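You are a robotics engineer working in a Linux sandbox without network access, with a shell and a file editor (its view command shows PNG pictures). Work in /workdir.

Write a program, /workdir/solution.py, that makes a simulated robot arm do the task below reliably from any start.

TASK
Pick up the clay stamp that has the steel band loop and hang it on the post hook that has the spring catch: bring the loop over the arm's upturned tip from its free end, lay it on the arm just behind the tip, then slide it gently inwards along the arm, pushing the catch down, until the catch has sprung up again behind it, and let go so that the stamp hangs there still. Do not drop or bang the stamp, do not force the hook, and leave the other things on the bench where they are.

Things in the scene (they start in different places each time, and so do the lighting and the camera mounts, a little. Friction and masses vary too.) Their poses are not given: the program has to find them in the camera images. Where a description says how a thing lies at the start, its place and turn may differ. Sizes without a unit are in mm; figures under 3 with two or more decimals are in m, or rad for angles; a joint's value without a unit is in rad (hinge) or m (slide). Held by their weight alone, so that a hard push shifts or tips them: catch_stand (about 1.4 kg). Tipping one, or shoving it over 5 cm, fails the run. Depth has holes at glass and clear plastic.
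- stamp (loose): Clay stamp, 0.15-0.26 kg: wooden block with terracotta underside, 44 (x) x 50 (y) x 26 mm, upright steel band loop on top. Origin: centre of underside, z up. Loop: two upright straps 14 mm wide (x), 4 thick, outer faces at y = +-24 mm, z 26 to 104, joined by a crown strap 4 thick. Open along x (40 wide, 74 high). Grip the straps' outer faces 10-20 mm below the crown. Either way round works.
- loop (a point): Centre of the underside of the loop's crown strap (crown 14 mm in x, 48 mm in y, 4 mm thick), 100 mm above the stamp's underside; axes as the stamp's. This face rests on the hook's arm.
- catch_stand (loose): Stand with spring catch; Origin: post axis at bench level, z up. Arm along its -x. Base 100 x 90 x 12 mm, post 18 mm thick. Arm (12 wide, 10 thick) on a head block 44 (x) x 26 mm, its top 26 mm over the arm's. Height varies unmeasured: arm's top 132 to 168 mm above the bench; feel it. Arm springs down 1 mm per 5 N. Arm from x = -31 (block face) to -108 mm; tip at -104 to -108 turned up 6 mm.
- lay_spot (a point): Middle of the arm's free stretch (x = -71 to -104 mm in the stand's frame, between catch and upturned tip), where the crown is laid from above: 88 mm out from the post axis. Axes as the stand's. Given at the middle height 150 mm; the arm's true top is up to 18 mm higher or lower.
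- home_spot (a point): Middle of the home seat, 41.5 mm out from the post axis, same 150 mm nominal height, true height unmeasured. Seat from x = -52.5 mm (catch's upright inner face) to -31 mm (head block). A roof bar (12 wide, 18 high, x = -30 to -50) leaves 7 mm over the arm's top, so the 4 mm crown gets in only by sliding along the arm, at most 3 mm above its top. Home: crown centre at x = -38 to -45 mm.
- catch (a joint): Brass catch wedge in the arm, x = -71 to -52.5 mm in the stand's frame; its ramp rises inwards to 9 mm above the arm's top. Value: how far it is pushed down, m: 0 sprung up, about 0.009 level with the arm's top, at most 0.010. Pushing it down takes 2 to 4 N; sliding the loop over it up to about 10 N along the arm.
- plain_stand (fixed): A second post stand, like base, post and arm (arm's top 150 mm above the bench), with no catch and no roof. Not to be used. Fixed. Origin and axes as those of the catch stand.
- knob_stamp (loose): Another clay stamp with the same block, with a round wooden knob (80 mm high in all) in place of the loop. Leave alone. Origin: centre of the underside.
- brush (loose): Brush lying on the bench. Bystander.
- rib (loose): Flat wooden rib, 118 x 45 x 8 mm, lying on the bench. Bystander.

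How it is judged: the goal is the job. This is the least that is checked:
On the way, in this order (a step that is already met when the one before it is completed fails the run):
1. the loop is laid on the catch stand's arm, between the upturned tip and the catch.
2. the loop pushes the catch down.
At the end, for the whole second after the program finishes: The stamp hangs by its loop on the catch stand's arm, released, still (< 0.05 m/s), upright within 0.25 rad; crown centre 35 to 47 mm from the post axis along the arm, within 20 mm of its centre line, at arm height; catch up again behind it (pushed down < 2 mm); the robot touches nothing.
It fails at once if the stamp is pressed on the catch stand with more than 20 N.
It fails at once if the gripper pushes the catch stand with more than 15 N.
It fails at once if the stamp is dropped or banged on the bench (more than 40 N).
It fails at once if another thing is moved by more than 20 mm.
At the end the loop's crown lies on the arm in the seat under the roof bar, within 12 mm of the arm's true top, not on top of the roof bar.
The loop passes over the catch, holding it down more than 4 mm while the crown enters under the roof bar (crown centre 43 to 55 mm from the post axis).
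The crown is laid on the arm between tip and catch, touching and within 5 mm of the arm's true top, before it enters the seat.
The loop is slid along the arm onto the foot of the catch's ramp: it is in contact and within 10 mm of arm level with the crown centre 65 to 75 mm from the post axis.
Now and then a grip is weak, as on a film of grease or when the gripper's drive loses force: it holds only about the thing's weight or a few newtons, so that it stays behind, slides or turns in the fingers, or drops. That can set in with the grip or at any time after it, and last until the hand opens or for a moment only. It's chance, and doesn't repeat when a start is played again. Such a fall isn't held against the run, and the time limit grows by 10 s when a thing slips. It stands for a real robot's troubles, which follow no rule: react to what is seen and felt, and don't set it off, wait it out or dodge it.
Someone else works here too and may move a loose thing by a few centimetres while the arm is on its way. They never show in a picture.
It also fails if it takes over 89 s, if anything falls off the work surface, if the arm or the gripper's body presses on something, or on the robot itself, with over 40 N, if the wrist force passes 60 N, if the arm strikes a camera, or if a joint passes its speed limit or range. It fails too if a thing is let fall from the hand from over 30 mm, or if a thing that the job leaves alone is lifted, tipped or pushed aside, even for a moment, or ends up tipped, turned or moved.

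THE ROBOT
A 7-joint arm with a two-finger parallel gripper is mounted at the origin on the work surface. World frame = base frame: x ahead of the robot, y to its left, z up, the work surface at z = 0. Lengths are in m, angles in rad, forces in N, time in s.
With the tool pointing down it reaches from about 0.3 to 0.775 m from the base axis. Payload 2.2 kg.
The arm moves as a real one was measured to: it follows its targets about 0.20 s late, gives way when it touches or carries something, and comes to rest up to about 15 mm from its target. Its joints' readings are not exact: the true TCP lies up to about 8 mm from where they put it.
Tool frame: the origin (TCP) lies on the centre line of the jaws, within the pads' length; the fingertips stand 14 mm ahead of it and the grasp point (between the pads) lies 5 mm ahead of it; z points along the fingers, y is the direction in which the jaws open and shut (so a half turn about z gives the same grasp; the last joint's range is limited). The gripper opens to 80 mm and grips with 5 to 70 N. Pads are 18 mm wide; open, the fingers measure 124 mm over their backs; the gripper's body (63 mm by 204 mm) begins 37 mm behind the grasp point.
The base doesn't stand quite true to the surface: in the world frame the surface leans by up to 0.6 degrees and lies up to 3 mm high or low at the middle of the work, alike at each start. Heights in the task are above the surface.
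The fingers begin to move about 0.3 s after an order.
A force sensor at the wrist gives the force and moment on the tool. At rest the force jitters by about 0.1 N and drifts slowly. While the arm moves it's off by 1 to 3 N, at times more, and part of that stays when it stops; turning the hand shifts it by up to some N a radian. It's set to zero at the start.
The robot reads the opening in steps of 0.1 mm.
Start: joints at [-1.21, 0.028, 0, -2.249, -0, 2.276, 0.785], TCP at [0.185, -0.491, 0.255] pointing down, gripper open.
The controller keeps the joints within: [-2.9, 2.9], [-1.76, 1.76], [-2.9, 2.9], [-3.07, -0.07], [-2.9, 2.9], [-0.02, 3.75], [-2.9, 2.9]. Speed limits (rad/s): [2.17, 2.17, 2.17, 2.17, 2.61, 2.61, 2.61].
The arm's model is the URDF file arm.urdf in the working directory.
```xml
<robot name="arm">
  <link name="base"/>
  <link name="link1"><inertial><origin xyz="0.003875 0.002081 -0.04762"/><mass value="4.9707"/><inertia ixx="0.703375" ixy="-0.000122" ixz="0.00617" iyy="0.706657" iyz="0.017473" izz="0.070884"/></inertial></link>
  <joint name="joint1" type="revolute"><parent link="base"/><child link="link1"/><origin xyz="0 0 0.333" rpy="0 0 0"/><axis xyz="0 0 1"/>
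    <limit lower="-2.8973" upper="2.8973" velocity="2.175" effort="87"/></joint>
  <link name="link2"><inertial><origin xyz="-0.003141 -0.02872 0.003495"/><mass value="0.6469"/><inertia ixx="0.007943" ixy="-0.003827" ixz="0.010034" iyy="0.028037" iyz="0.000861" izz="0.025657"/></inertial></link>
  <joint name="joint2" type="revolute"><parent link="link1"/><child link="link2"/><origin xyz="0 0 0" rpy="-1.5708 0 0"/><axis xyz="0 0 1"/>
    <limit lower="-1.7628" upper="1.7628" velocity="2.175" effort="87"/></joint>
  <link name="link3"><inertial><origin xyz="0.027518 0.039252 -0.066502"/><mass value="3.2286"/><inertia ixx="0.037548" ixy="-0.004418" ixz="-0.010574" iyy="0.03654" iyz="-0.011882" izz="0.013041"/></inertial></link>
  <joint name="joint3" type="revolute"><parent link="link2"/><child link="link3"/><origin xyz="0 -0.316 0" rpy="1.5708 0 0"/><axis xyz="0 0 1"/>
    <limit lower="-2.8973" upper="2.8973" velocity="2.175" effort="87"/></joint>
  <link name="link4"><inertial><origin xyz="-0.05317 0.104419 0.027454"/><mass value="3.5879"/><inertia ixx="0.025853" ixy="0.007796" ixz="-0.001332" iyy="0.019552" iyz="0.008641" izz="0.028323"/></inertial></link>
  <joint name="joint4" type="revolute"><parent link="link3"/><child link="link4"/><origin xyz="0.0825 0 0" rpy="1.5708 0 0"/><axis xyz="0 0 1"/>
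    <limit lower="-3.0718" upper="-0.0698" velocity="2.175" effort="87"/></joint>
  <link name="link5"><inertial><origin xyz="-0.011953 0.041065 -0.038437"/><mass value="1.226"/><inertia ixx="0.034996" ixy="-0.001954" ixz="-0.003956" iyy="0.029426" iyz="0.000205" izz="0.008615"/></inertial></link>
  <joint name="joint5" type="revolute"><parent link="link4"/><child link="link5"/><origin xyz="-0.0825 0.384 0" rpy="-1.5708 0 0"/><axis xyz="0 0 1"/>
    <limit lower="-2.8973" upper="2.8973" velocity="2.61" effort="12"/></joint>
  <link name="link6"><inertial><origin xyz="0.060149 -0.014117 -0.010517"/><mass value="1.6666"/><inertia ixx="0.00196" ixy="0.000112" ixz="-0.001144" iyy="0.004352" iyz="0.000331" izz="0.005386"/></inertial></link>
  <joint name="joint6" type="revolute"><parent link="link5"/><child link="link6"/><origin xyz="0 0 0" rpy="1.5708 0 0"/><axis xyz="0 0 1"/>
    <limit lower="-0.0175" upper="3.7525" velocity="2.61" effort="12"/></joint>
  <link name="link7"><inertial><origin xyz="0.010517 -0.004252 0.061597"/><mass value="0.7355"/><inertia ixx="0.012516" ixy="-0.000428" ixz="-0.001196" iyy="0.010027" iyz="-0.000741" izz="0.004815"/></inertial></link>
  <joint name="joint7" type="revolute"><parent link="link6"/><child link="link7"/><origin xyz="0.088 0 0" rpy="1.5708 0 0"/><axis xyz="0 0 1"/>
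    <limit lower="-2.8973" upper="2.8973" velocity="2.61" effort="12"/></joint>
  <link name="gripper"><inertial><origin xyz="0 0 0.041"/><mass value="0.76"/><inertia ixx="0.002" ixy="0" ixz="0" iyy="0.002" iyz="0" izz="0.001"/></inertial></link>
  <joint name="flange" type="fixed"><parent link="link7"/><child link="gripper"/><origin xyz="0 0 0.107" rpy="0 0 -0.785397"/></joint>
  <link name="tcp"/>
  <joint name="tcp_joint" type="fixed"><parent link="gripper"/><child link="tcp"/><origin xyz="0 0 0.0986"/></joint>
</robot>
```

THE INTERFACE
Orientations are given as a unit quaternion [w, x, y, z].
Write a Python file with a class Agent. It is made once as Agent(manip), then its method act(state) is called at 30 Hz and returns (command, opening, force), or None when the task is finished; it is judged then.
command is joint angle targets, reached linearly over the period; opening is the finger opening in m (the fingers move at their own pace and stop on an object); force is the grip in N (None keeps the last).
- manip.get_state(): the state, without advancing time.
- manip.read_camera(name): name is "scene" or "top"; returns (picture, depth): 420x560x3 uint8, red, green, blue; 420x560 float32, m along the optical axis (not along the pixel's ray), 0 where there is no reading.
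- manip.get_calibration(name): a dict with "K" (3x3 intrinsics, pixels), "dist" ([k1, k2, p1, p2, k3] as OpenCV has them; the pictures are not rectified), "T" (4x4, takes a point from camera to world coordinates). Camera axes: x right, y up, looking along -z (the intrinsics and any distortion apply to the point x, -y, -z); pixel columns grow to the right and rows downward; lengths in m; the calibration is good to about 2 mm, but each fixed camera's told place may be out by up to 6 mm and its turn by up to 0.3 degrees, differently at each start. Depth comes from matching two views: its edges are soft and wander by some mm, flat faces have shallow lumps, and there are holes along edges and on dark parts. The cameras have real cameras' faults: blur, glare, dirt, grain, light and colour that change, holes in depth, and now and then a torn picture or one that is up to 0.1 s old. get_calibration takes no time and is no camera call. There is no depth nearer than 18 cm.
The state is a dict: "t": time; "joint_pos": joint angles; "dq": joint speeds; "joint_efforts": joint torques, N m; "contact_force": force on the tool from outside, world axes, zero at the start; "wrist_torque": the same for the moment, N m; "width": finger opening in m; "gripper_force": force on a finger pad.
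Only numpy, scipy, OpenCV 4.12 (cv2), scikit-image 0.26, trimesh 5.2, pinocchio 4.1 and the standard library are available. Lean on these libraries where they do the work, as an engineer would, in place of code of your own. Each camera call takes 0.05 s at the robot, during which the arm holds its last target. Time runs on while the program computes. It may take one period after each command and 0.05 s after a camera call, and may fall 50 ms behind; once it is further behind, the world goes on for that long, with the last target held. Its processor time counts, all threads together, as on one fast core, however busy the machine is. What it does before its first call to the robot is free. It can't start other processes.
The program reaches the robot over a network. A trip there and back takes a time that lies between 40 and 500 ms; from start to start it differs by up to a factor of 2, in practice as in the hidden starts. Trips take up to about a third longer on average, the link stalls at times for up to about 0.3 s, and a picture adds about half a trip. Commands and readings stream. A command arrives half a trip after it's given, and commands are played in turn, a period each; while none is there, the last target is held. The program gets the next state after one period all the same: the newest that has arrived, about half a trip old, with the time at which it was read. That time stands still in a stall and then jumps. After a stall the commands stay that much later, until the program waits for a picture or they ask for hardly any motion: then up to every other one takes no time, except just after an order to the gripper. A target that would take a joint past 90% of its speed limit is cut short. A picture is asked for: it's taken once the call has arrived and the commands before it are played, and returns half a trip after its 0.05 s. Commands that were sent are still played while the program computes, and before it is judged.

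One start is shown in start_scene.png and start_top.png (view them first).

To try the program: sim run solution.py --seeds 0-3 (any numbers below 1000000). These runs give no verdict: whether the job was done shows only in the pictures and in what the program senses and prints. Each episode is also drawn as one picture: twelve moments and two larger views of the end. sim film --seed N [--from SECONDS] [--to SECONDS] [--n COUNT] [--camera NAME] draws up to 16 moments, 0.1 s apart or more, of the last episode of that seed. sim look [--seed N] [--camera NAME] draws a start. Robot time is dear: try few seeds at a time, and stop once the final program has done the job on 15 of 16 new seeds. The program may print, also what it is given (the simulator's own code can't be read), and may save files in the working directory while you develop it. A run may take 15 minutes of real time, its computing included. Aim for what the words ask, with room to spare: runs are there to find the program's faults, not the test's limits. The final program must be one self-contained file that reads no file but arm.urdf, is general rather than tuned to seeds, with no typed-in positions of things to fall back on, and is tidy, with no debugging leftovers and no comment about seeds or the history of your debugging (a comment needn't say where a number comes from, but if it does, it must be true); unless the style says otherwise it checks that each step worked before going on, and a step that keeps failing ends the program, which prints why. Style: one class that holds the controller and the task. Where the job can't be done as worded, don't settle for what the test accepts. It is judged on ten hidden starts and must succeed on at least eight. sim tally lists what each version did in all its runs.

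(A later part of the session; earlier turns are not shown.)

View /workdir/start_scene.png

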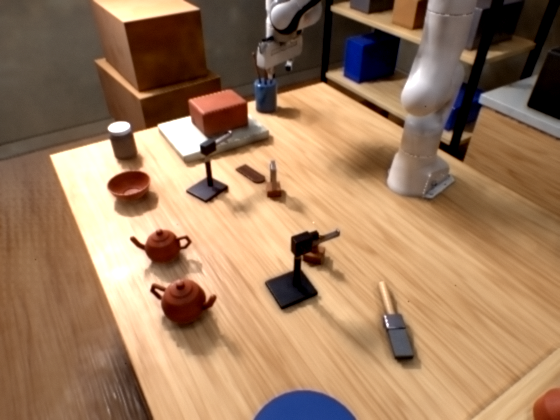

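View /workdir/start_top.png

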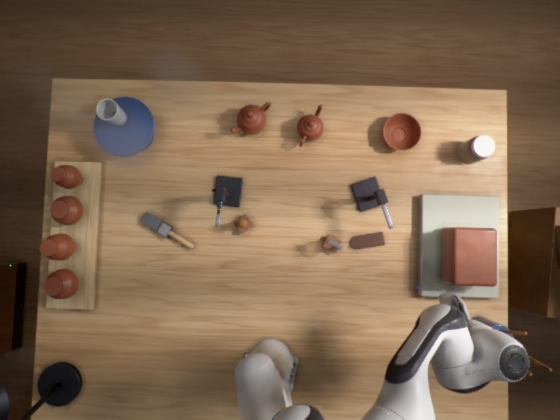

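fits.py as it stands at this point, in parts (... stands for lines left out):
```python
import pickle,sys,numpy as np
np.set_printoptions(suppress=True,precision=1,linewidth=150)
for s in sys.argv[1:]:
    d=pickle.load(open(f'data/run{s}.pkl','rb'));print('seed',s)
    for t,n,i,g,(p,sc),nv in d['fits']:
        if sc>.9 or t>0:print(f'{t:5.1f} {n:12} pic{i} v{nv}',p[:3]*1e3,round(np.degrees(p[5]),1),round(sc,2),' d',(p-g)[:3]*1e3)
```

```bash
cd /workdir; cp solution.py old1.py; python - <<'E'
s=open('solution.py').read()
head=s[:s.index("class Agent:")]
def rep(a,b):
    global head
    assert head.count(a)==1,(head.count(a),a);head=head.replace(a,b)
rep("A pose is [x, y, z, roll, pitch, yaw].","""A pose is [x, y, z, roll, pitch, yaw]. The hand's frame lies at the TCP, with z up the fingers
and y across the jaws; its pitch is called its lean.""")
rep("""OPEN, SHUT, GRIP_FORCE = 0.08, 0.04, 50.0
LOOP_WIDTH = 0.048
""","""OPEN, GRIP_FORCE = 0.08, 50.0
LOOP_WIDTH, STRAP_WIDTH = 0.048, 0.014
""")
rep("""HOVER_HEIGHT = 0.22         # TCP height at which the fingertips clear the stands
""","""TOUCH_HEIGHT = CROWN_TOP - PALM
HOVER_HEIGHT = 0.225        # TCP height at which the fingertips clear the stands
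STANDOFF = 0.045            # length of the last, straight approach to a grasp
MARGIN = 0.012              # room that the hand keeps from other things
""")
rep("""POST = make_model((-8, 8, -8, 8, 12, 135), planted=1)
""","""POST = make_model((-8, 8, -8, 8, 12, 150), (-2, 8, 13, 25, 152, 162), planted=1)      # with the clamp screw
""")
rep("""HAND = make_model((-22, 22, -102, 102, 32, 55), (-32, 32, -102, 102, 55, 125), (-50, 50, -50, 50, 125, 300))
""","""HAND = make_model((-11, 11, 40, 62, -14, 32), (-11, 11, -62, -40, -14, 32), (-32, 32, -102, 102, 32, 130),
                  (-70, 70, -70, 70, 130, 300))
""")
rep('''def make_pose(position, yaw=0.0):
    return np.r_[position, 0.0, 0.0, yaw]
''','''def make_pose(position, yaw=0.0, lean=0.0):
    return np.r_[position, 0.0, lean, yaw]


def pose_of(frame):
    return np.r_[frame.translation, pin.rpy.matrixToRpy(frame.rotation)]
''')
rep('''def project(view, points):''','''def approach_to(grasp):
    """The hand's poses on its way to a grasp: high above, standing off along the fingers, there."""
    standoff = grasp + make_pose(STANDOFF * rotation(grasp)[:, Z])
    return [np.r_[standoff[:2], HOVER_HEIGHT, standoff[3:]], standoff, grasp]


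def sweep(*poses):
    """Poses at short steps along the straight ways from each pose to the next."""
    return np.vstack([np.linspace(a, b, 2 + int(max(np.linalg.norm((b - a)[:3]) / 0.012, np.abs(b - a)[3:].max() / 0.06)))
                      for a, b in zip(poses, poses[1:])])


def bezier(*points):
    return BPoly(np.array(points)[:, None], [0, 1])


def length_of(path):
    return np.linalg.norm(np.diff(path, axis=0), axis=1).sum()


def bulk(model, pose):
    """Points that fill a model."""
    rows = [(*point, rises) for box, rises in zip(model.boxes, model.rises)
            for point in itertools.product(*(np.linspace(lo, hi, 2 + int((hi - lo) / 0.013)) for lo, hi in box))]
    return place(np.array(rows), pose[None])[0]


def clearance(model, poses, points):
    """Least distance from the points to a model at any of the poses; negative inside it."""
    centres, halves = model.boxes.mean(-1), np.ptp(model.boxes, axis=-1) / 2
    least = np.inf
    for pose in poses:
        out = np.abs(((points - pose[:3]) @ rotation(pose))[:, None] - centres) - halves
        least = (np.linalg.norm(np.maximum(out, 0), axis=-1) + np.minimum(out.max(-1), 0)).min(initial=least)
    return least


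def project(view, points):''')
rep('''def hidden(eye, points, model, pose):
    """Which of the points the model hides from the eye."""
    turn = rotation(pose)
    boxes = model.boxes + np.outer((model.rises - 1) * pose[Z], UP)[..., None]
''','''def hidden(eye, points, model, pose, grow=0.0):
    """Which of the points the model, grown on all sides, hides from the eye."""
    turn = rotation(pose)
    boxes = model.boxes + np.outer((model.rises - 1) * pose[Z], UP)[..., None] + [-grow, grow]
''')
rep('''def place(samples, poses):''','''def uncovered(view, cloud, things):
    """Mask of what rises from the bench and is neither one of the things nor the robot, nor their blurred rims."""
    height = np.nan_to_num(cloud[..., Z]).astype(np.float32)
    mask = ndimage.binary_opening(cv2.medianBlur(height, 5) > 0.005, np.ones((3, 3))) & (height > 0.005)
    mask &= ~ndimage.binary_dilation(height > 0.23, iterations=6) & (np.hypot(cloud[..., X], cloud[..., Y]) < 0.9)
    for model, pose in things:
        near = mask & (np.linalg.norm(cloud[..., :2] - pose[:2], axis=-1) < 0.2)
        mask[near] = ~hidden(view.T[:3, 3], cloud[near], model, pose, grow=0.008)
    return mask


def tall_things(cloud, mask, lowest, highest, longest):
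    """Tops of the separate things within reach, in a range of heights: points, centre and long axis."""
    labels, _ = ndimage.label(ndimage.binary_closing(mask, np.ones((3, 3))), np.ones((3, 3)))
    for label, window in enumerate(ndimage.find_objects(labels), 1):
        points = cloud[window][(labels[window] == label) & mask[window]]
        if len(points) < 10:
            continue
        height = np.percentile(points[:, Z], 92)
        points = points[points[:, Z] > 0.72 * height]
        centre = points.mean(0) * [1, 1, 0]
        axis = np.r_[np.linalg.svd((points - centre)[:, :2], full_matrices=False)[2][0], 0]
        if lowest < height < highest and np.ptp(points @ axis) < longest and 0.3 < np.linalg.norm(centre) < 0.775:
            yield points, centre, axis


def level(view):
    """Correct the camera's pose so that the bench is z = 0. Returns the turn that took."""
    points = point_cloud(view)[::3, ::3].reshape(-1, 3)
    reach = np.hypot(points[:, X], points[:, Y])
    points = points[(reach < 0.75) & (points[:, X] > 0.25) & (np.abs(points[:, Z]) < 0.035)]
    middle = points.mean(0) * [1, 1, 0]
    terms = np.c_[points[:, :2] - middle[:2], np.ones(len(points))]
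    plane = np.array([0, 0, np.median(points[:, Z])])
    for tolerance in (0.012, 0.006, 0.004, 0.004):
        near = np.abs(terms @ plane - points[:, Z]) < tolerance
        plane = np.linalg.lstsq(terms[near], points[near, Z], rcond=None)[0]
    turn = np.array([-plane[1], plane[0], 0.0])
    matrix = Rotation.from_rotvec(turn).as_matrix()
    view.T[:3, :3] = matrix @ view.T[:3, :3]
    view.T[:3, 3] = matrix @ (view.T[:3, 3] - middle - plane[2] * UP) + middle
    return turn


def line_of_sight(view, point):
    ray = point - view.T[:3, 3]
    return ray / np.linalg.norm(ray)


def place(samples, poses):''')
head+='''def track(view, model, pose, others, least):
    """Pose of a loose thing that may have been moved since it was seen; None if it is not in sight."""
    near, near_score = fit([view], model, pose, (0.004, 0.004, 0), others=others)
    far, far_score = fit([view], model, pose, (0.06, 0.06, 0), (-0.4, -0.2, 0, 0.2, 0.4), others=others)
    best, score = (far, far_score) if far_score > near_score + 0.1 else (near, near_score)
    return best if score > least else None


'''
open('solution.py','w').write(head+'''class Agent:
    """The arm's controller and the task. Steps that take time are generators: one yield is one period."""

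    def __init__(self, manip):
        self.manip = manip
        self.model = pin.buildModelFromUrdf("arm.urdf")
        self.data = self.model.createData()
        self.tcp_id, self.flange_id = self.model.getFrameId("tcp"), self.model.getFrameId("gripper")
        self.q_range = self.model.lowerPositionLimit + 0.08, self.model.upperPositionLimit - 0.08
        self.base = pin.SE3.Identity()      # robot base in the bench frame, corrected as the hand is seen
        self.state = None
        self.fresh = True                   # False while the link stalls
        self.forces = deque(maxlen=10)
        self.tare = np.zeros(3)

        self.goal, self.yaw, self.lean = None, 0.0, 0.0
        self.push = np.zeros(3)             # force that the hand is to exert
        self.opening = OPEN
        self.q_goal = self.q_due = self.sent = None
        self.bias = JOINT_BIAS.copy()
        self.sense = np.zeros(7)            # direction in which each joint's friction is being overcome
        self.trimming = False

        self.cameras = {}
        self.stand = self.plain_stand = None
        self.clutter = None                 # points on everything else that lies on the bench
        self.stamp = None                   # stamp's pose while it stands on the bench
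        self.stamp_in_view = True           # False if a stand hides it from the scene camera
        self.hanging = None                 # stamp's pose while it hangs free on the hook
        self.held = None                    # stamp's frame in the hand's while it is gripped
        self.grip_width = LOOP_WIDTH
        self.unmeasured = None              # direction along which the hand's place is still to be felt
        self.arm_error = 0.0                # felt less seen height of the hook's arm
        self.steps = self.task()

    # ---------------------------------------------------------------- controller

    def act(self, state):
        if self.state is None:
            self.q_goal = np.array(state["joint_pos"])
            self.q_due = self.q_goal.copy()
            self.sent = deque([self.q_goal] * DELAY_STEPS, maxlen=DELAY_STEPS)
        self.fresh = self.state is None or state["t"] > self.state["t"]
        self.state = state
        self.forces.append(np.array(state["contact_force"]))
        try:
            next(self.steps)
        except StopIteration:
            return None
        except RuntimeError as reason:
            self.say(f"giving up: {reason}")
            return None
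        return self.joint_command(), self.opening, GRIP_FORCE

    def frame(self, q):
        pin.framesForwardKinematics(self.model, self.data, np.asarray(q))
        return self.base * self.data.oMf[self.tcp_id] * pin.SE3(np.diag([1.0, -1.0, -1.0]), np.zeros(3))

    def jacobian(self, q, frame_id):
        return pin.computeFrameJacobian(self.model, self.data, q, frame_id, pin.LOCAL_WORLD_ALIGNED).copy()

    def solve(self, pose, q):
        """Joint angles near q that put the hand at the pose, with the elbow upright."""
        for _ in range(3):
            now = self.frame(q)
            error = np.r_[pose[:3] - now.translation, pin.log3(rotation(pose) @ now.rotation.T), -q[2]]
            q = q + np.linalg.solve(np.vstack([self.jacobian(q, self.tcp_id), np.eye(7)[2]]), error)
        return q

    def joint_command(self):
        """Joint targets for the goal, led by as much as friction, sag and the push take away."""
        q = np.clip(self.solve(self.goal_pose(), self.q_goal), *self.q_range)
        flange = self.jacobian(q, self.flange_id)
        stiffness = np.diag(JOINT_STIFFNESS) + flange.T @ (FLANGE_STIFFNESS[:, None] * flange)

        self.q_due += (self.sent[0] - self.q_due) * DT / LAG
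        self.sent.append(q)
        self.sense += (q - self.q_goal) / 0.0007
        if self.trimming and self.fresh:
            error = self.q_due - self.state["joint_pos"]
            error -= np.clip(error, -0.0006, 0.0006)
            self.sense += error * DT / 0.0005
            self.bias += stiffness @ np.clip(error, -0.01, 0.01) * DT * 1.2
        self.sense = np.clip(self.sense, -1, 1)
        self.q_goal = q
        torque = JOINT_FRICTION * self.sense + self.bias + self.jacobian(q, self.tcp_id)[:3].T @ self.push
        return q + np.linalg.solve(stiffness, torque)

    def goal_pose(self):
        return make_pose(self.goal, self.yaw, self.lean)

    def hand(self):
        return pose_of(self.frame(self.state["joint_pos"]))

    def held_pose(self):
        return pose_of(self.frame(self.state["joint_pos"]) * self.held)

    def shift_base(self, shift):
        """Correct where the hand is thought to be, without moving it."""
        self.base.translation = self.base.translation + shift
        self.goal = self.goal + shift

    def force(self):
        return np.mean(list(self.forces)[-3:], axis=0) - self.tare

    def zero_force(self):
        self.tare = np.mean(self.forces, axis=0)

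    def lost(self):
        return self.held is not None and self.state["width"] < self.grip_width - 0.003

    def grip_sound(self):
        return abs(self.state["width"] - self.grip_width) < 0.002 and self.state["gripper_force"] > 0.8 * GRIP_FORCE

    def say(self, text):
        print(f"{self.state['t']:5.1f} s  {text}")

    def failed(self, reason):
        self.say("the stamp slid out of the fingers" if self.lost() else reason)
        return False

    # ---------------------------------------------------------------- motions

    def wait(self, seconds):
        end = self.state["t"] + seconds
        while self.state["t"] < end:
            yield

    def move(self, *points, yaw=None, lean=None, speed=0.2, limit=None):
        """Follow the Bezier curve to the last point. False if the stamp is lost or the force passes the limit."""
        curve = bezier(self.goal, *points)
        start = np.array([self.yaw, self.lean])
        turn = np.array([self.yaw if yaw is None else yaw, self.lean if lean is None else lean]) - start
        seconds = 0.4 + max(length_of(curve(np.linspace(0, 1, 12))) / speed, *np.abs(turn) / [1.0, 0.45])
        for u in np.linspace(0, 1, int(seconds / DT))[1:]:
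            u = u ** 3 * (10 - 15 * u + 6 * u * u)
            self.goal, (self.yaw, self.lean) = curve(u), start + turn * u
            yield
            while limit and not self.fresh:
                yield
            if self.lost():
                return False
            if limit and np.linalg.norm(self.force()) > limit:
                self.goal = self.hand()[:3]
                return False
        return True

    def move_to(self, pose, **how):
        return (yield from self.move(pose[:3], yaw=pose[YAW], lean=pose[PITCH], **how))

    def settle(self, tolerance=0.0012):
        """Come to rest in free space and trim away the remaining error."""
        yield from self.wait(0.45)
        end = self.state["t"] + 1.6
        self.trimming = True
        while self.state["t"] < end and not self.lost():
            error = self.hand() - self.goal_pose()
            if np.linalg.norm(error[:3]) < tolerance and np.abs(error[ROLL:YAW]).max() < 8 * tolerance:
                break
            yield
        self.trimming = False
        yield from self.wait(0.25)

    def feel_down(self, floor, speed):
        """Lower the hand until it meets something, and stay there. False if it meets nothing."""
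        while self.force()[Z] < 1.3:
            if self.hand()[Z] < floor or self.goal[Z] < floor - 0.015 or self.lost():
                return False
            self.goal = self.goal - UP * speed * DT * self.fresh
            yield
        self.goal[Z] = self.hand()[Z]
        yield from self.wait(0.2)
        return not self.lost()

    def set_jaws(self, opening):
        self.opening = opening
        yield from self.wait(0.5)
        end = self.state["t"] + 1.5
        while self.state["t"] < end and abs(self.state["width"] - opening) > 0.002:
            if opening < OPEN and self.grip_sound():
                break
            yield
        yield from self.wait(0.15)

    # ---------------------------------------------------------------- vision

    def look(self, name):
        """A rectified view: the median of three pictures, which drops a torn or flashed one."""
        pictures, depths = zip(*(self.manip.read_camera(name) for _ in range(3)))
        if name not in self.cameras:
            told = self.manip.get_calibration(name)
            K = np.array(told["K"], float)
            maps = cv2.initUndistortRectifyMap(K, np.array(told["dist"]), None, K, depths[0].shape[::-1], cv2.CV_32FC1)
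            self.cameras[name] = SimpleNamespace(K=K, T=np.array(told["T"], float), maps=maps)
        camera = self.cameras[name]
        picture = np.sort([p * np.float32(128 / max(p.mean(), 1)) for p in pictures], axis=0)[1]
        picture = cv2.GaussianBlur(cv2.remap(picture, *camera.maps, cv2.INTER_CUBIC), (0, 0), 0.5)
        depths = np.sort(np.where(np.array(depths) > 0, depths, np.nan), axis=0)
        depth = np.take_along_axis(depths, np.isfinite(depths).sum(0)[None] // 2, axis=0)[0]
        shade = np.log(np.maximum(picture[..., 0], 0) + 20)
        return SimpleNamespace(K=camera.K, T=camera.T, darkness=cv2.blur(shade, (21, 21)) - shade,
                               depth=cv2.remap(depth, *camera.maps, cv2.INTER_NEAREST),
                               slopes=[cv2.Scharr(picture, -1, *order) / 32 for order in ((1, 0), (0, 1))])

    def stands(self):
        """(model, pose) of the stands' parts, the catch stand's body first."""
        parts = [(CATCH_STAND, self.stand), (POST, self.stand)]
        if self.plain_stand is not None:
            parts += [(PLAIN_STAND, self.plain_stand), (POST, self.plain_stand)]
        return parts

    def occluders(self):
        return [*self.stands(), (HAND, self.hand())]

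    def find_stands(self, scene, top):
        """Find the stands, tell them apart, and align the top camera with the scene camera on them."""
        cloud, found = point_cloud(top), []
        for points, centre, axis in tall_things(cloud, cloud[..., Z] > 0.06, 0.135, 0.215, 0.16):
            along = (points - centre) @ axis
            if np.ptp(along) < 0.07:
                continue
            if along @ points[:, Z] < 0:
                axis, along = -axis, -along
            post = centre + axis * ((along.min() + along.max()) / 2 + 0.0475)
            rise = np.clip(np.percentile(points[:, Z], 92) - 0.024 - ARM_HEIGHT, -0.018, 0.018)
            guess = make_pose(post + rise * UP, np.arctan2(axis[Y], axis[X]))
            guess = fit([top], CATCH_STAND, guess, (0.016, 0.01, 0), (-0.1, 0, 0.1))[0]
            catch, catch_score = fit([scene], CATCH_STAND, guess, (0.025, 0.025, 0.004), free=(X, Y, Z, YAW))
            plain, plain_score = fit([scene], PLAIN_STAND, catch * [1, 1, 0, 1, 1, 1], (0.007, 0.007, 0))
            catch_top, catch_top_score = fit([top], CATCH_STAND, np.r_[guess[:2], catch[2:]], (0.004, 0.004, 0))
            plain_top, plain_top_score = fit([top], PLAIN_STAND, np.r_[guess[:2], plain[2:]], (0.004, 0.004, 0))
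            lead = catch_score - plain_score + (catch_top_score - plain_top_score) / 2
            if max(catch_score, plain_score) > 1.3:
                found.append((lead, catch, catch_top, plain))
        found.sort(key=lambda item: -item[0])
        if len(found) < 2 and not (found and found[0][0] > 0):
            return False
        _, catch, catch_top, _ = found[0]
        top.T[:2, 3] += np.mean([pose[:2] - top_pose[:2] for _, pose, top_pose, _ in found], axis=0)
        self.stand = np.r_[catch[:YAW], (catch[YAW] + catch_top[YAW]) / 2]
        self.plain_stand = found[1][3] if len(found) > 1 else None
        return True

    def find_stamp(self, scene, top):
        """Find the loop stamp standing on the bench, and map what else lies there."""
        cloud = point_cloud(top)
        mask = uncovered(top, cloud, self.stands()) & (cloud[..., Z] > 0.06)
        found = [fit([scene, top], STAMP, make_pose(centre), (0.013, 0.013, 0), np.arange(12) * np.pi / 12,
                     others=self.stands()) for _, centre, _ in tall_things(cloud, mask, 0.07, 0.125, 0.07)]
        pose, score = max(found, key=lambda item: item[1], default=(None, 0))
        if score < 1.15:
            return False
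        self.stamp = pose
        self.stamp_in_view = fit([scene], STAMP, pose, (0, 0, 0), others=self.stands())[1] > 1.6
        self.clutter = cloud[::2, ::2][uncovered(top, cloud, [*self.stands(), (STAMP, pose)])[::2, ::2]]
        return True

    def find_hanging(self, scene):
        """Pose of the stamp if it hangs on the catch stand's arm, else None."""
        guess = make_pose(on_arm(self.stand, -0.07, 0, -LOOP_HEIGHT), self.stand[YAW])
        pose, score = fit([scene], STAMP, guess, (0.04, 0.03, 0), (-0.15, 0, 0.15), others=self.occluders())
        x, y, _ = arm_coordinates(self.stand, crown_of(pose))
        return pose if score > 1.2 and -0.11 < x < -0.03 and abs(y) < 0.02 else None

    def track_stand(self, scene):
        pose = track(scene, CATCH_STAND, self.stand, self.occluders()[1:], 1.4)
        if pose is None:
            return False
        if np.linalg.norm(pose[:2] - self.stand[:2]) > 0.003 or abs(pose[YAW] - self.stand[YAW]) > 0.07:
            self.say("the stand has been moved")
            self.stand = pose
        return True

    def stamp_moved(self, scene):
        """Whether the standing stamp has been moved; its pose is updated, to None if it is gone."""
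        pose = track(scene, STAMP, self.stamp, self.occluders(), 1.3)
        if pose is None and not self.stamp_in_view:
            return False
        if pose is not None and np.linalg.norm((pose - self.stamp)[[X, Y, YAW]] * [1, 1, 0.024]) < 0.005:
            return False
        self.say("the stamp has been moved")
        self.stamp = pose
        return True

    def measure_fingertips(self, scene):
        """Correct the hand's place across the line of sight."""
        hand = self.hand()
        seen, score = fit([scene], FINGERTIPS, hand, (0.028, 0.028, 0), free=(X, Y), support=dark_score)
        if score < 1.0:
            return False
        self.unmeasured = sight = line_of_sight(scene, seen[:3])
        shift = seen[:3] - hand[:3]
        self.shift_base(shift - (shift @ sight) * sight)
        return True

    def measure_held(self, scene):
        """Correct the held stamp's place, and notice if it has slid down in the fingers."""
        expected, others = self.held_pose(), self.occluders()
        seen, score = fit([scene], STAMP, expected, (0.013, 0.013, 0.013), free=(X, Y), others=others)
        if score < 1.1:
            return False
        # Its range follows from the depth of the block, and from its hanging straight under the hand.
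        sight = line_of_sight(scene, seen[:3])
        shape = outline(scene, STAMP, seen, others)
        gaps = depth_gaps(shape, seen[None])[0, shape.faces[:, Z] < 0.027]
        by_plumb = (expected - seen)[:2] @ sight[:2] / (sight[:2] @ sight[:2])
        by_depth = np.nanpercentile(gaps, 30) if np.isfinite(gaps).any() else by_plumb
        slid = expected[Z] - seen[Z] - sight[Z] * (by_depth + by_plumb) / 2
        if slid > 0.0055:
            self.say(f"the stamp has slid down {1000 * slid:.0f} mm in the fingers")
            self.held.translation = self.held.translation - slid * UP
            expected = self.held_pose()
        self.shift_base(seen[:3] + sight * (expected[Z] - seen[Z]) / sight[Z] - expected[:3])
        return True

    # ---------------------------------------------------------------- planning

    def obstacles(self, centre, radius):
        points = np.vstack([self.clutter, self.clutter * [1, 1, 0.5], *(bulk(*part) for part in self.stands())])
        return points[np.linalg.norm(points[:, :2] - centre[:2], axis=1) < radius]

    def wrist_yaw(self, yaw, position):
        """The equivalent of a yaw, by half turns, that is nearest and within the last joint's range."""
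        middle = np.arctan2(position[Y], position[X]) + np.pi / 4
        choices = [a for a in yaw + np.pi * np.arange(-3, 4) if abs(a - middle) < 2.5]
        return min(choices, key=lambda a: abs(a - self.yaw))

    def reachable(self, *poses):
        """Whether the joints follow smoothly, and within their range, from here through the poses."""
        q = self.q_goal
        for pose in sweep(self.goal_pose(), *poses):
            last, q = q, self.solve(pose, q)
            if np.abs(q - last).max() > 0.2 or (np.clip(q, *self.q_range) != q).any():
                return False
        return True

    @staticmethod
    def upright_room(stamp, points):
        """Room for the hand to come straight down over the loop."""
        return clearance(HAND, sweep(stamp + make_pose(HOVER_HEIGHT * UP), stamp + make_pose(TOUCH_HEIGHT * UP)), points)

    def plan_grasp(self):
        """Pose and width of the grasp, and the shift to a free spot if the upright grasp has no room here."""
        points = self.obstacles(self.stamp, 0.36)
        upright = make_pose(self.stamp[:3] + GRIP_HEIGHT * UP, self.wrist_yaw(self.stamp[YAW], self.stamp))
        upright_room = self.upright_room(self.stamp, points)
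        if upright_room > MARGIN:
            return upright, LOOP_WIDTH, None
        options = []
        for quarter, lean in itertools.product(range(4), (0, 0.3, 0.55, 0.8, 1.0)):
            width, height = (STRAP_WIDTH, 0.101) if quarter % 2 else (LOOP_WIDTH, 0.09)
            grasp = make_pose(self.stamp[:3] + height * UP, self.stamp[YAW] + quarter * np.pi / 2, lean)
            grasp[:3] += 0.005 * rotation(grasp)[:, Z]
            room = clearance(HAND, sweep(*approach_to(grasp)), points)
            if room > max(upright_room, 0.004):
                options.append((min(room, 0.018) - 0.004 * lean - 0.001 * (quarter % 2), room, grasp, width))
        for _, room, grasp, width in sorted(options, key=lambda option: -option[0]):
            shift = None
            for half_turns in sorted(range(-4, 4), key=lambda k: abs(grasp[YAW] + k * np.pi - self.yaw))[:2]:
                twin = make_pose(grasp[:3], grasp[YAW] + half_turns * np.pi, grasp[PITCH] * (-1.0) ** half_turns)
                if self.reachable(*approach_to(twin)):
                    shift = self.free_spot(twin, min(room, MARGIN) - 0.002, points)
                    break
            if shift is not None:
                return twin, width, shift
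        if upright_room > 0.004:
            return upright, LOOP_WIDTH, None
        raise RuntimeError("there is no room for the hand to grip the stamp")

    def free_spot(self, grasp, room, points):
        """Shortest straight shift of the stamp, held in this grasp, to where the upright grasp has room."""
        stamp_room = min(clearance(STAMP, [self.stamp], points) - 0.002, 0.01)
        homeward = np.arctan2(-self.stamp[Y], -self.stamp[X])
        for distance, bearing in itertools.product((0.04, 0.06, 0.08, 0.11, 0.14), sorted(np.arange(-7, 9), key=abs)):
            shift = make_pose(distance * heading(homeward + bearing * np.pi / 8))
            spot, raised = self.stamp + shift, grasp + make_pose(SHIFT_LIFT * UP)
            if (0.36 < np.linalg.norm(spot[:2]) < 0.7
                    and clearance(STAMP, [spot], points) > 0.015
                    and self.upright_room(spot, points) > 2 * MARGIN
                    and clearance(STAMP, sweep(self.stamp, spot), points) > stamp_room
                    and clearance(HAND, sweep(raised, raised + shift, *approach_to(grasp + shift)[::-1]), points) > room
                    and self.reachable(*approach_to(grasp), *approach_to(grasp + shift)[::-1])):
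                return shift[:3]
        return None

    def plan_route(self, end):
        """Control point of a short level curve to the end that keeps the stamp away from tall things."""
        points = self.obstacles((self.goal + end) / 2, 0.45)
        points = points[points[:, Z] > CARRY_HEIGHT - 0.012, :2]

        def cost(corner):
            path = bezier(self.goal, corner, corner, end)(np.linspace(0, 1, 30))[:, :2]
            gaps = np.minimum(cdist(path, points).min(1), np.linalg.norm(path, axis=1) - 0.27)
            return length_of(path) + 1000 * np.sum(np.maximum(0.062 - gaps, 0) ** 2)

        corners = [self.goal + r * heading(a) for r in (0.06, 0.12, 0.2) for a in np.arange(12) * np.pi / 6]
        return min([(self.goal + end) / 2, *corners], key=cost)

    def plan_lay(self):
        """Where on the free stretch to lay the crown, and how high over the arm to bring it there."""
        tall = self.clutter[self.clutter[:, Z] > 0.035]

        def room(spot):
            low, high = (make_pose(on_arm(self.stand, *spot, z - LOOP_HEIGHT), self.stand[YAW]) for z in (0, 0.04))
            return min(clearance(STAMP, sweep(low, high), tall), 0.008)

        x, y = max([(LAY_X, 0.0)] + [(LAY_X + 0.004, y) for y in (0, 0.004, -0.004, 0.008, -0.008)], key=room)
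        if room((x, y)) < -0.004:
            raise RuntimeError("another thing stands where the stamp has to hang")
        path = np.linspace(on_arm(self.stand, WAIT_X, y), on_arm(self.stand, x, y), 8)
        beneath = self.clutter[cdist(self.clutter[:, :2], path[:, :2]).min(1) < 0.042, Z].max(initial=0.0)
        least = beneath + LOOP_HEIGHT - path[0, Z]
        return x, y, max(THREAD_GAP, min(least + 0.015, (least + LOOP_PLAY) / 2))

    def crown_goal(self, x, y, z):
        """TCP position that puts the held crown at (x, y) in the stand's frame and z above the arm."""
        return on_arm(self.stand, x, y, z) - rotation(self.goal_pose()) @ self.held.act(LOOP_HEIGHT * UP)

    # ---------------------------------------------------------------- task

    def task(self):
        hand = self.hand()
        self.goal, self.yaw = hand[:3], hand[YAW]
        self.survey_bench()
        yield from self.show_hand()
        for _ in range(ATTEMPTS):
            if self.hanging is None:
                on_hook = (yield from self.pick()) and (yield from self.carry()) and (yield from self.lay())
            else:
                on_hook = yield from self.regrip()
            if on_hook:
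                yield from self.ease_off((yield from self.slide()))
            yield from self.let_go()
            yield from self.locate_stamp()
            if self.hanging is not None:
                x, y, _ = arm_coordinates(self.stand, crown_of(self.hanging))
                self.say(f"the stamp hangs at x = {1000 * x:.1f} mm, y = {1000 * y:.1f} mm")
                if x > SEAT_X:
                    self.say("done: the stamp hangs in the seat behind the catch")
                    return
        raise RuntimeError(f"the stamp is not in the seat after {ATTEMPTS} attempts")

    def survey_bench(self):
        """Find the stands and the standing stamp, with the arm out of the cameras' way."""
        for _ in range(3):
            first = not self.cameras
            scene, top = self.look("scene"), self.look("top")
            if first:
                tilt = Rotation.from_rotvec((level(scene) + level(top)) / 2).as_matrix()
                self.base = pin.SE3(tilt, self.goal - tilt @ self.goal)
            if self.find_stands(scene, top) and self.find_stamp(scene, top):
                return
        raise RuntimeError("no catch stand is to be seen" if self.stand is None
                           else "the loop stamp is not to be seen upright on the bench")

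    def show_hand(self):
        """Hover over the stamp with the hand's broad side to the scene camera, and measure the fingertips."""
        for rise in (0.0, 0.04, 0.08):
            hover = self.stamp[:3] + (HOVER_HEIGHT + rise) * UP
            sight = line_of_sight(self.cameras["scene"], hover)
            arc = 0.2 * np.linalg.norm(hover - self.goal) * UP
            yaw = self.wrist_yaw(np.arctan2(sight[Y], sight[X]), hover)
            yield from self.move(self.goal + arc, hover + arc, hover, yaw=yaw, speed=0.28)
            yield from self.settle(0.003)
            scene = self.look("scene")
            if self.measure_fingertips(scene):
                self.track_stand(scene)
                self.stamp_moved(scene)
                return
        raise RuntimeError("the fingertips are not to be seen")

    def locate_stamp(self):
        """With the hand empty and lifted, find the stamp: on the hook, about where it was, or further off."""
        for _ in range(2):
            scene = self.look("scene")
            self.track_stand(scene)
            self.hanging = self.find_hanging(scene)
            if self.hanging is not None:
                return
            if self.stamp is not None:
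                self.stamp, self.stamp_in_view = track(scene, STAMP, self.stamp, self.occluders(), 1.5), True
                if self.stamp is not None:
                    return
        azimuth = np.arctan2(self.goal[Y], self.goal[X])
        parked = 0.3 * heading(azimuth) + 0.3 * UP
        yield from self.move(np.r_[self.goal[:2], parked[Z]], parked, yaw=self.wrist_yaw(azimuth, parked), lean=0.0)
        yield from self.wait(0.4)
        self.survey_bench()

    def pick(self):
        """Grip the standing stamp upright and lift it, moving it to a free spot first if need be."""
        for _ in range(ATTEMPTS):
            if self.stamp is None:
                return False
            grasp, width, shift = self.plan_grasp()
            yield from self.stand_off(grasp)
            if self.stamp_moved(self.look("scene")):
                continue
            self.zero_force()
            if shift is None and self.unmeasured is not None and not (yield from self.touch_crown()):
                return self.failed("the crown was not felt where it should be")
            if not (yield from self.move_to(grasp, speed=0.04, limit=4.0)):
                return self.failed("the hand met something on the way to the loop")
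            yield from self.settle()
            if self.stamp_moved(self.look("scene")):
                yield from self.move_to(approach_to(grasp)[1], speed=0.06)
                continue
            if not (yield from self.grip(self.stamp, width)):
                return False
            self.push = WEIGHT * UP
            if shift is None:
                return (yield from self.move(self.goal + CARRY_HEIGHT * UP, speed=0.08)) or self.failed("")
            if not (yield from self.set_aside(shift)):
                return self.failed("the stamp could not be set down in a free spot")
            yield from self.let_go()
            yield from self.locate_stamp()
        return self.failed("the stamp does not stay where it is seen")

    def stand_off(self, grasp):
        """Bring the hand to the start of the straight approach, over the top if the direct way is not clear."""
        above, standoff, _ = approach_to(grasp)
        points = np.vstack([self.obstacles(grasp, 0.36), bulk(STAMP, self.stamp)])
        if grasp[PITCH] or self.lean or clearance(HAND, sweep(self.goal_pose(), standoff), points) < 2 * MARGIN:
            if self.goal[Z] < HOVER_HEIGHT - 0.01:
                yield from self.move(np.r_[self.goal[:2], HOVER_HEIGHT], speed=0.12)
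            yield from self.move_to(above)
            yield from self.wait(0.2)
        yield from self.move_to(standoff, speed=0.11)
        yield from self.settle(0.002)

    def touch_crown(self):
        """The palm laid on the crown gives the hand's height, and with it its place along the line of sight."""
        if not ((yield from self.move(self.stamp[:3] + (TOUCH_HEIGHT + 0.016) * UP, speed=0.05, limit=4.0))
                and (yield from self.feel_down(TOUCH_HEIGHT - 0.014, 0.014))):
            return False
        self.shift_base(self.unmeasured * (TOUCH_HEIGHT - self.hand()[Z]) / self.unmeasured[Z])
        self.unmeasured = None
        return (yield from self.move(self.goal + 0.008 * UP, speed=0.08))

    def grip(self, stamp, width):
        """Close on the loop of the stamp at this pose; the jaws centre it and square it."""
        self.grip_width = width
        for _ in range(2):
            hand = self.hand()
            yield from self.set_jaws(width - 0.008)
            if self.grip_sound():
                crown = rotation(hand).T @ (crown_of(stamp) - hand[:3]) * [1, 0, 1]
                turn = rotation(make_pose(np.zeros(3), 0.0 if width == LOOP_WIDTH else np.pi / 2))
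                turn = rotation(make_pose(np.zeros(3), lean=-hand[PITCH])) @ turn
                self.held = pin.SE3(turn, crown - turn @ (LOOP_HEIGHT * UP))
                return True
            self.say(f"poor grip: {1000 * self.state['width']:.0f} mm, {self.state['gripper_force']:.0f} N")
            missed = abs(self.state["width"] - width) > 0.002
            yield from self.set_jaws(OPEN)
            if missed:
                break
        return False

    def set_aside(self, shift):
        """Lift the stamp just off the bench, shift it and set it down again."""
        self.say(f"no room to grip upright: moving the stamp {1000 * np.linalg.norm(shift):.0f} mm")
        bench = self.goal[Z]
        if not ((yield from self.move(self.goal + SHIFT_LIFT * UP, speed=0.04))
                and (yield from self.move(self.goal + shift, speed=0.06))):
            return False
        yield from self.wait(0.8)
        self.zero_force()
        return (yield from self.feel_down(bench - 0.008, 0.012))

    def carry(self):
        """Bring the stamp round to the free end of the arm."""
        front = np.r_[on_arm(self.stand, WAIT_X)[:2], self.goal[Z]]
        corner, yaw = self.plan_route(front), self.wrist_yaw(self.stand[YAW], front)
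        return (yield from self.move(corner, corner, front, yaw=yaw, speed=0.16)) or self.failed("")

    def lay(self):
        """Pass the loop over the tip and lower the crown onto the arm."""
        for _ in range(3):
            if (yield from self.sight_hook(0.003)):
                x, y, gap = self.plan_lay()
                yield from self.move(self.crown_goal(WAIT_X, y, gap), yaw=self.wrist_yaw(self.stand[YAW], self.goal),
                                     speed=0.06)
                yield from self.settle(0.003)
                self.zero_force()
                if ((yield from self.move(self.crown_goal(x, y, gap), speed=0.045, limit=3.0))
                        and (yield from self.sight_hook(0.0015)) and (yield from self.lower_onto_arm(x, y))):
                    return True
                if not self.lost():
                    self.say("the loop did not come onto the arm")
                    self.goal = self.hand()[:3]
                    yield from self.move(np.r_[self.goal[:2], self.crown_goal(x, y, gap)[Z]], speed=0.04)
                    back = WAIT_X - arm_coordinates(self.stand, self.goal)[X]
                    yield from self.move(self.goal + back * heading(self.stand[YAW]), speed=0.06, limit=4.0)
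            if self.lost():
                return self.failed("")
        raise RuntimeError("the loop does not come onto the arm")

    def sight_hook(self, tolerance):
        """Come to rest and see the stand and the held stamp in one view."""
        yield from self.settle(tolerance)
        if self.lost():
            return False
        scene = self.look("scene")
        yield
        return not self.lost() and self.track_stand(scene) and self.measure_held(scene)

    def lower_onto_arm(self, x, y):
        crown = arm_coordinates(self.stand, crown_of(self.held_pose()))
        if abs(crown[X] - x) > 0.014 or abs(crown[Y]) > 0.014:
            return False
        target = self.crown_goal(x, y, min(crown[Z], THREAD_GAP))
        if np.linalg.norm(target - self.hand()[:3]) > 0.003:
            yield from self.move(np.r_[target[:2], self.goal[Z]], target, speed=0.035)
            yield from self.settle(0.0015)
        self.zero_force()
        expected = self.crown_goal(x, y, 0)[Z]
        if not (yield from self.feel_down(expected - 0.01, 0.009)):
            return False
        error = self.hand()[Z] - expected
        self.say(f"laid on the arm, {1000 * error:+.1f} mm from the height seen")
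        self.arm_error = np.clip(error, -0.004, 0.003)
        return error < 0.016

    def regrip(self):
        """Take hold of the stamp where it hangs on the arm."""
        on_catch = arm_coordinates(self.stand, crown_of(self.hanging))[X] > -0.07
        stamp = self.hanging + make_pose((self.arm_error + 0.003 * on_catch) * UP)
        grasp = stamp[:3] + (GRIP_HEIGHT + 0.001) * UP
        yield from self.move(grasp + 0.035 * UP, yaw=self.wrist_yaw(self.stand[YAW], grasp), speed=0.06)
        yield from self.settle(0.002)
        self.zero_force()
        if not (yield from self.move(grasp, speed=0.025, limit=3.0)):
            return self.failed("the hand met something on the way to the loop")
        yield from self.settle()
        self.zero_force()
        self.tare -= WEIGHT * UP
        return (yield from self.grip(stamp, LOOP_WIDTH))

    def slide(self):
        """Slide the crown inwards, pressing it on the arm. True when it has met the head block."""
        inward, sideways = rotation(self.stand).T[:2]
        origin = self.hand()[:3]
        start, off_centre, _ = arm_coordinates(self.stand, crown_of(self.held_pose()))
        floor = min(origin[Z], self.crown_goal(start, 0, self.arm_error)[Z]) - 0.004
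        press, trim = WEIGHT, 0.0
        travel, due, behind = 0.0, 0.0, 0.0
        sent, recent = deque([0.0] * DELAY_STEPS, maxlen=DELAY_STEPS), deque(maxlen=15)
        peak, seat_x = (0.0, start), SEAT_X
        deadline = self.state["t"] + 14
        while True:
            hand, force = self.hand(), self.force()
            advance, drag = (hand[:3] - origin) @ inward, -force @ inward
            x = start + advance
            recent.append((x, drag))
            peak = max(peak, (drag, x))
            if drag < peak[0] - 1.5 and peak[1] - start > 0.01:
                seat_x = min(seat_x, peak[1] + 0.017)       # the drag peaks as the crown tops the catch
            if not self.grip_sound() or hand[Z] < floor:
                return self.failed("the grip gave way on the arm")
            if x > seat_x and x - recent[0][0] < 0.0008 and drag > max(recent[0][1] + 1.0, 2.0):
                self.say(f"met the head block at x = {1000 * x:.1f} mm with {drag:.1f} N")
                return True
            if drag > PUSH_LIMIT or x > STOP_X + 0.008 or self.state["t"] > deadline:
                return self.failed(f"the slide ended at x = {1000 * x:.1f} mm with {drag:.1f} N")

            # Pressing harder as the drag grows keeps the stand from tipping inwards.
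            press += np.clip(max(PRESS, drag + 1) - press, -6 * DT, 6 * DT)
            if press > PRESS - 0.01:
                trim = np.clip(trim + (press - force[Z]) * DT, -3, 3)
                travel += (0.011 if x < seat_x - 0.002 else 0.006) * DT
            due += (sent[0] - due) * DT / LAG
            sent.append(travel)
            # What the hand falls behind becomes a force along the arm only, so that the pressure stays.
            behind += (due - advance - behind) * 0.2
            centring = -np.sign(off_centre) * np.clip(0.4 * (travel - 0.01), 0, abs(off_centre))
            self.goal = origin + inward * (travel - behind) + sideways * centring - 0.001 * UP
            self.push = (WEIGHT - press - trim) * UP + inward * behind * ARM_STIFFNESS
            yield
            while not self.fresh:
                yield

    def ease_off(self, at_block):
        """Leave the arm only the stamp's weight, and draw the crown off the head block."""
        self.goal, self.push = self.hand()[:3], np.zeros(3)
        if at_block:
            yield from self.move(self.goal + heading(self.stand[YAW]) * (HOME_X - STOP_X), speed=0.015)
        yield from self.wait(0.5)

    def let_go(self):
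        """Open the hand, draw it back along the fingers and lift it clear."""
        if self.held is not None:
            self.stamp = self.held_pose() * [1, 1, 0, 0, 0, 1]
        self.goal, self.push, self.held = self.hand()[:3], np.zeros(3), None
        yield from self.set_jaws(OPEN)
        if self.lean:
            yield from self.move_to(approach_to(self.goal_pose())[1], speed=0.08)
        yield from self.move(np.r_[self.goal[:2], max(self.goal[Z] + 0.06, HOVER_HEIGHT)], speed=0.1)
        yield from self.wait(0.5)
''')
s=open('solution.py').read()
s=s.replace("from scipy.spatial.transform","from scipy.spatial.distance import cdist\nfrom scipy.spatial.transform")
s=s.replace("WEIGHT = 2.0\n","SHIFT_LIFT = 0.01           # the loop still passes under the lowest hook arm\nWEIGHT = 2.0\n")
s=s.replace("PRESS = 6.0 ","THREAD_GAP = 0.022          # crown over the arm while the loop passes the tip\nLOOP_PLAY = 0.064           # crown over the arm when the block touches the arm from below\nPRESS = 6.0 ")
s=s.replace("def failed(self, reason):","def failed(self, reason=None):").replace('self.failed("")','self.failed()')
open('solution.py','w').write(s)
w=open('wrap.txt').read()
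w=w.replace("""        _pk.dump(dict(log=s.log,pics=s.pics,""","""        for i,(n,st,buf,T,h) in enumerate(s.pics):
            np.savez(s.fn[:-4]+f'_{i}.npz',im=np.array([b[0] for b in buf]),dep=(np.array([b[1] for b in buf]).clip(0,6)*1e4).astype(np.uint16))
        _pk.dump(dict(log=s.log,fn=s.fn,clutter=s.clutter,pics=[(n,st,T,h) for n,st,b,T,h in s.pics],""")
i=w.index("    def measure_held");j=w.index("    def save")
w=w[:i]+w[j:]
open('wrap.txt','w').write(w)
E
cat > off2.py <<'E'
import pickle,numpy as np,time,sys,cv2
import solution as S
np.set_printoptions(suppress=True,precision=3,linewidth=150)
from off import M
import off
S.fit=off.f0
cal0=pickle.load(open('data/run0.pkl','rb'))['cal']
def load(s):
    try:d=pickle.load(open(f'data/run{s}.pkl','rb'));P=d['pics'];cal=d['cal']
    except Exception:
        u=pickle._Unpickler(open(f'data/run{s}.pkl','rb'))
        try:u.load()
        except Exception:pass
        P=[v for v in u.memo.values() if isinstance(v,tuple) and len(v)==5 and isinstance(v[0],str) and v[0] in('scene','top')]
        cal={n:dict(cal0[n],T=P[i][3]) for i,n in enumerate(('scene','top'))}
    return P,cal
if __name__=='__main__':
  ims=[]
  for s in range(10):
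    P,cal=load(s)
    a=S.Agent(M({'scene':P[0][2],'top':P[1][2],'scene_cal':cal['scene'],'top_cal':cal['top']}));a.state=P[0][1];a.goal=a.hand()[:3];a.yaw=a.hand()[5];a.q_goal=a.state['joint_pos']
    sc=[]
    def fit(v,m,*x,**k):
        r=off.f0(v,m,*x,**k)
        if m is S.STAMP:sc.append(round(r[1],2))
        return r
    S.fit=fit
    t=time.process_time();a.survey_bench();t1=time.process_time()
    a.goal=a.stamp[:3]+[0,0,.225];a.yaw=a.wrist_yaw(1.,a.goal)
    for p in S.sweep(S.make_pose(a.hand()[:3],a.hand()[5]),a.goal_pose()):a.q_goal=a.solve(p,a.q_goal)
    print(s,a.stand,a.stamp,sc,a.stamp_in_view,len(a.clutter),round(t1-t,2));print('    room',round(a.upright_room(a.stamp,a.obstacles(a.stamp,.36)),4),a.plan_grasp(),np.array(a.plan_lay()),round(time.process_time()-t1,2))
    im=np.full((400,600,3),255,np.uint8)
    for p in np.vstack([a.obstacles(a.stamp,1)]):cv2.circle(im,(int(300-p[1]*700),int((.85-p[0])*700)),1,(int(255-p[2]*1200),0,int(p[2]*1200)),-1)
    for p in S.bulk(S.STAMP,a.stamp):cv2.circle(im,(int(300-p[1]*700),int((.85-p[0])*700)),1,(0,160,0),-1)
    ims.append(im)
    if s==8:
        for p in P[2:]:
            if p[0]=='scene':
                a.manip=M({'scene':p[2]});a.state=p[1];sc.clear();v=a.look('scene');st=a.stamp;a.stamp_moved(v);print('   ',p[1]['t'],sc,a.stamp)
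                if a.stamp is None:a.stamp=st
  cv2.imwrite('pics/map.png',np.vstack([np.hstack(ims[i:i+3]) for i in(0,3,6)]))
E
OMP_NUM_THREADS=1 python off2.py
```

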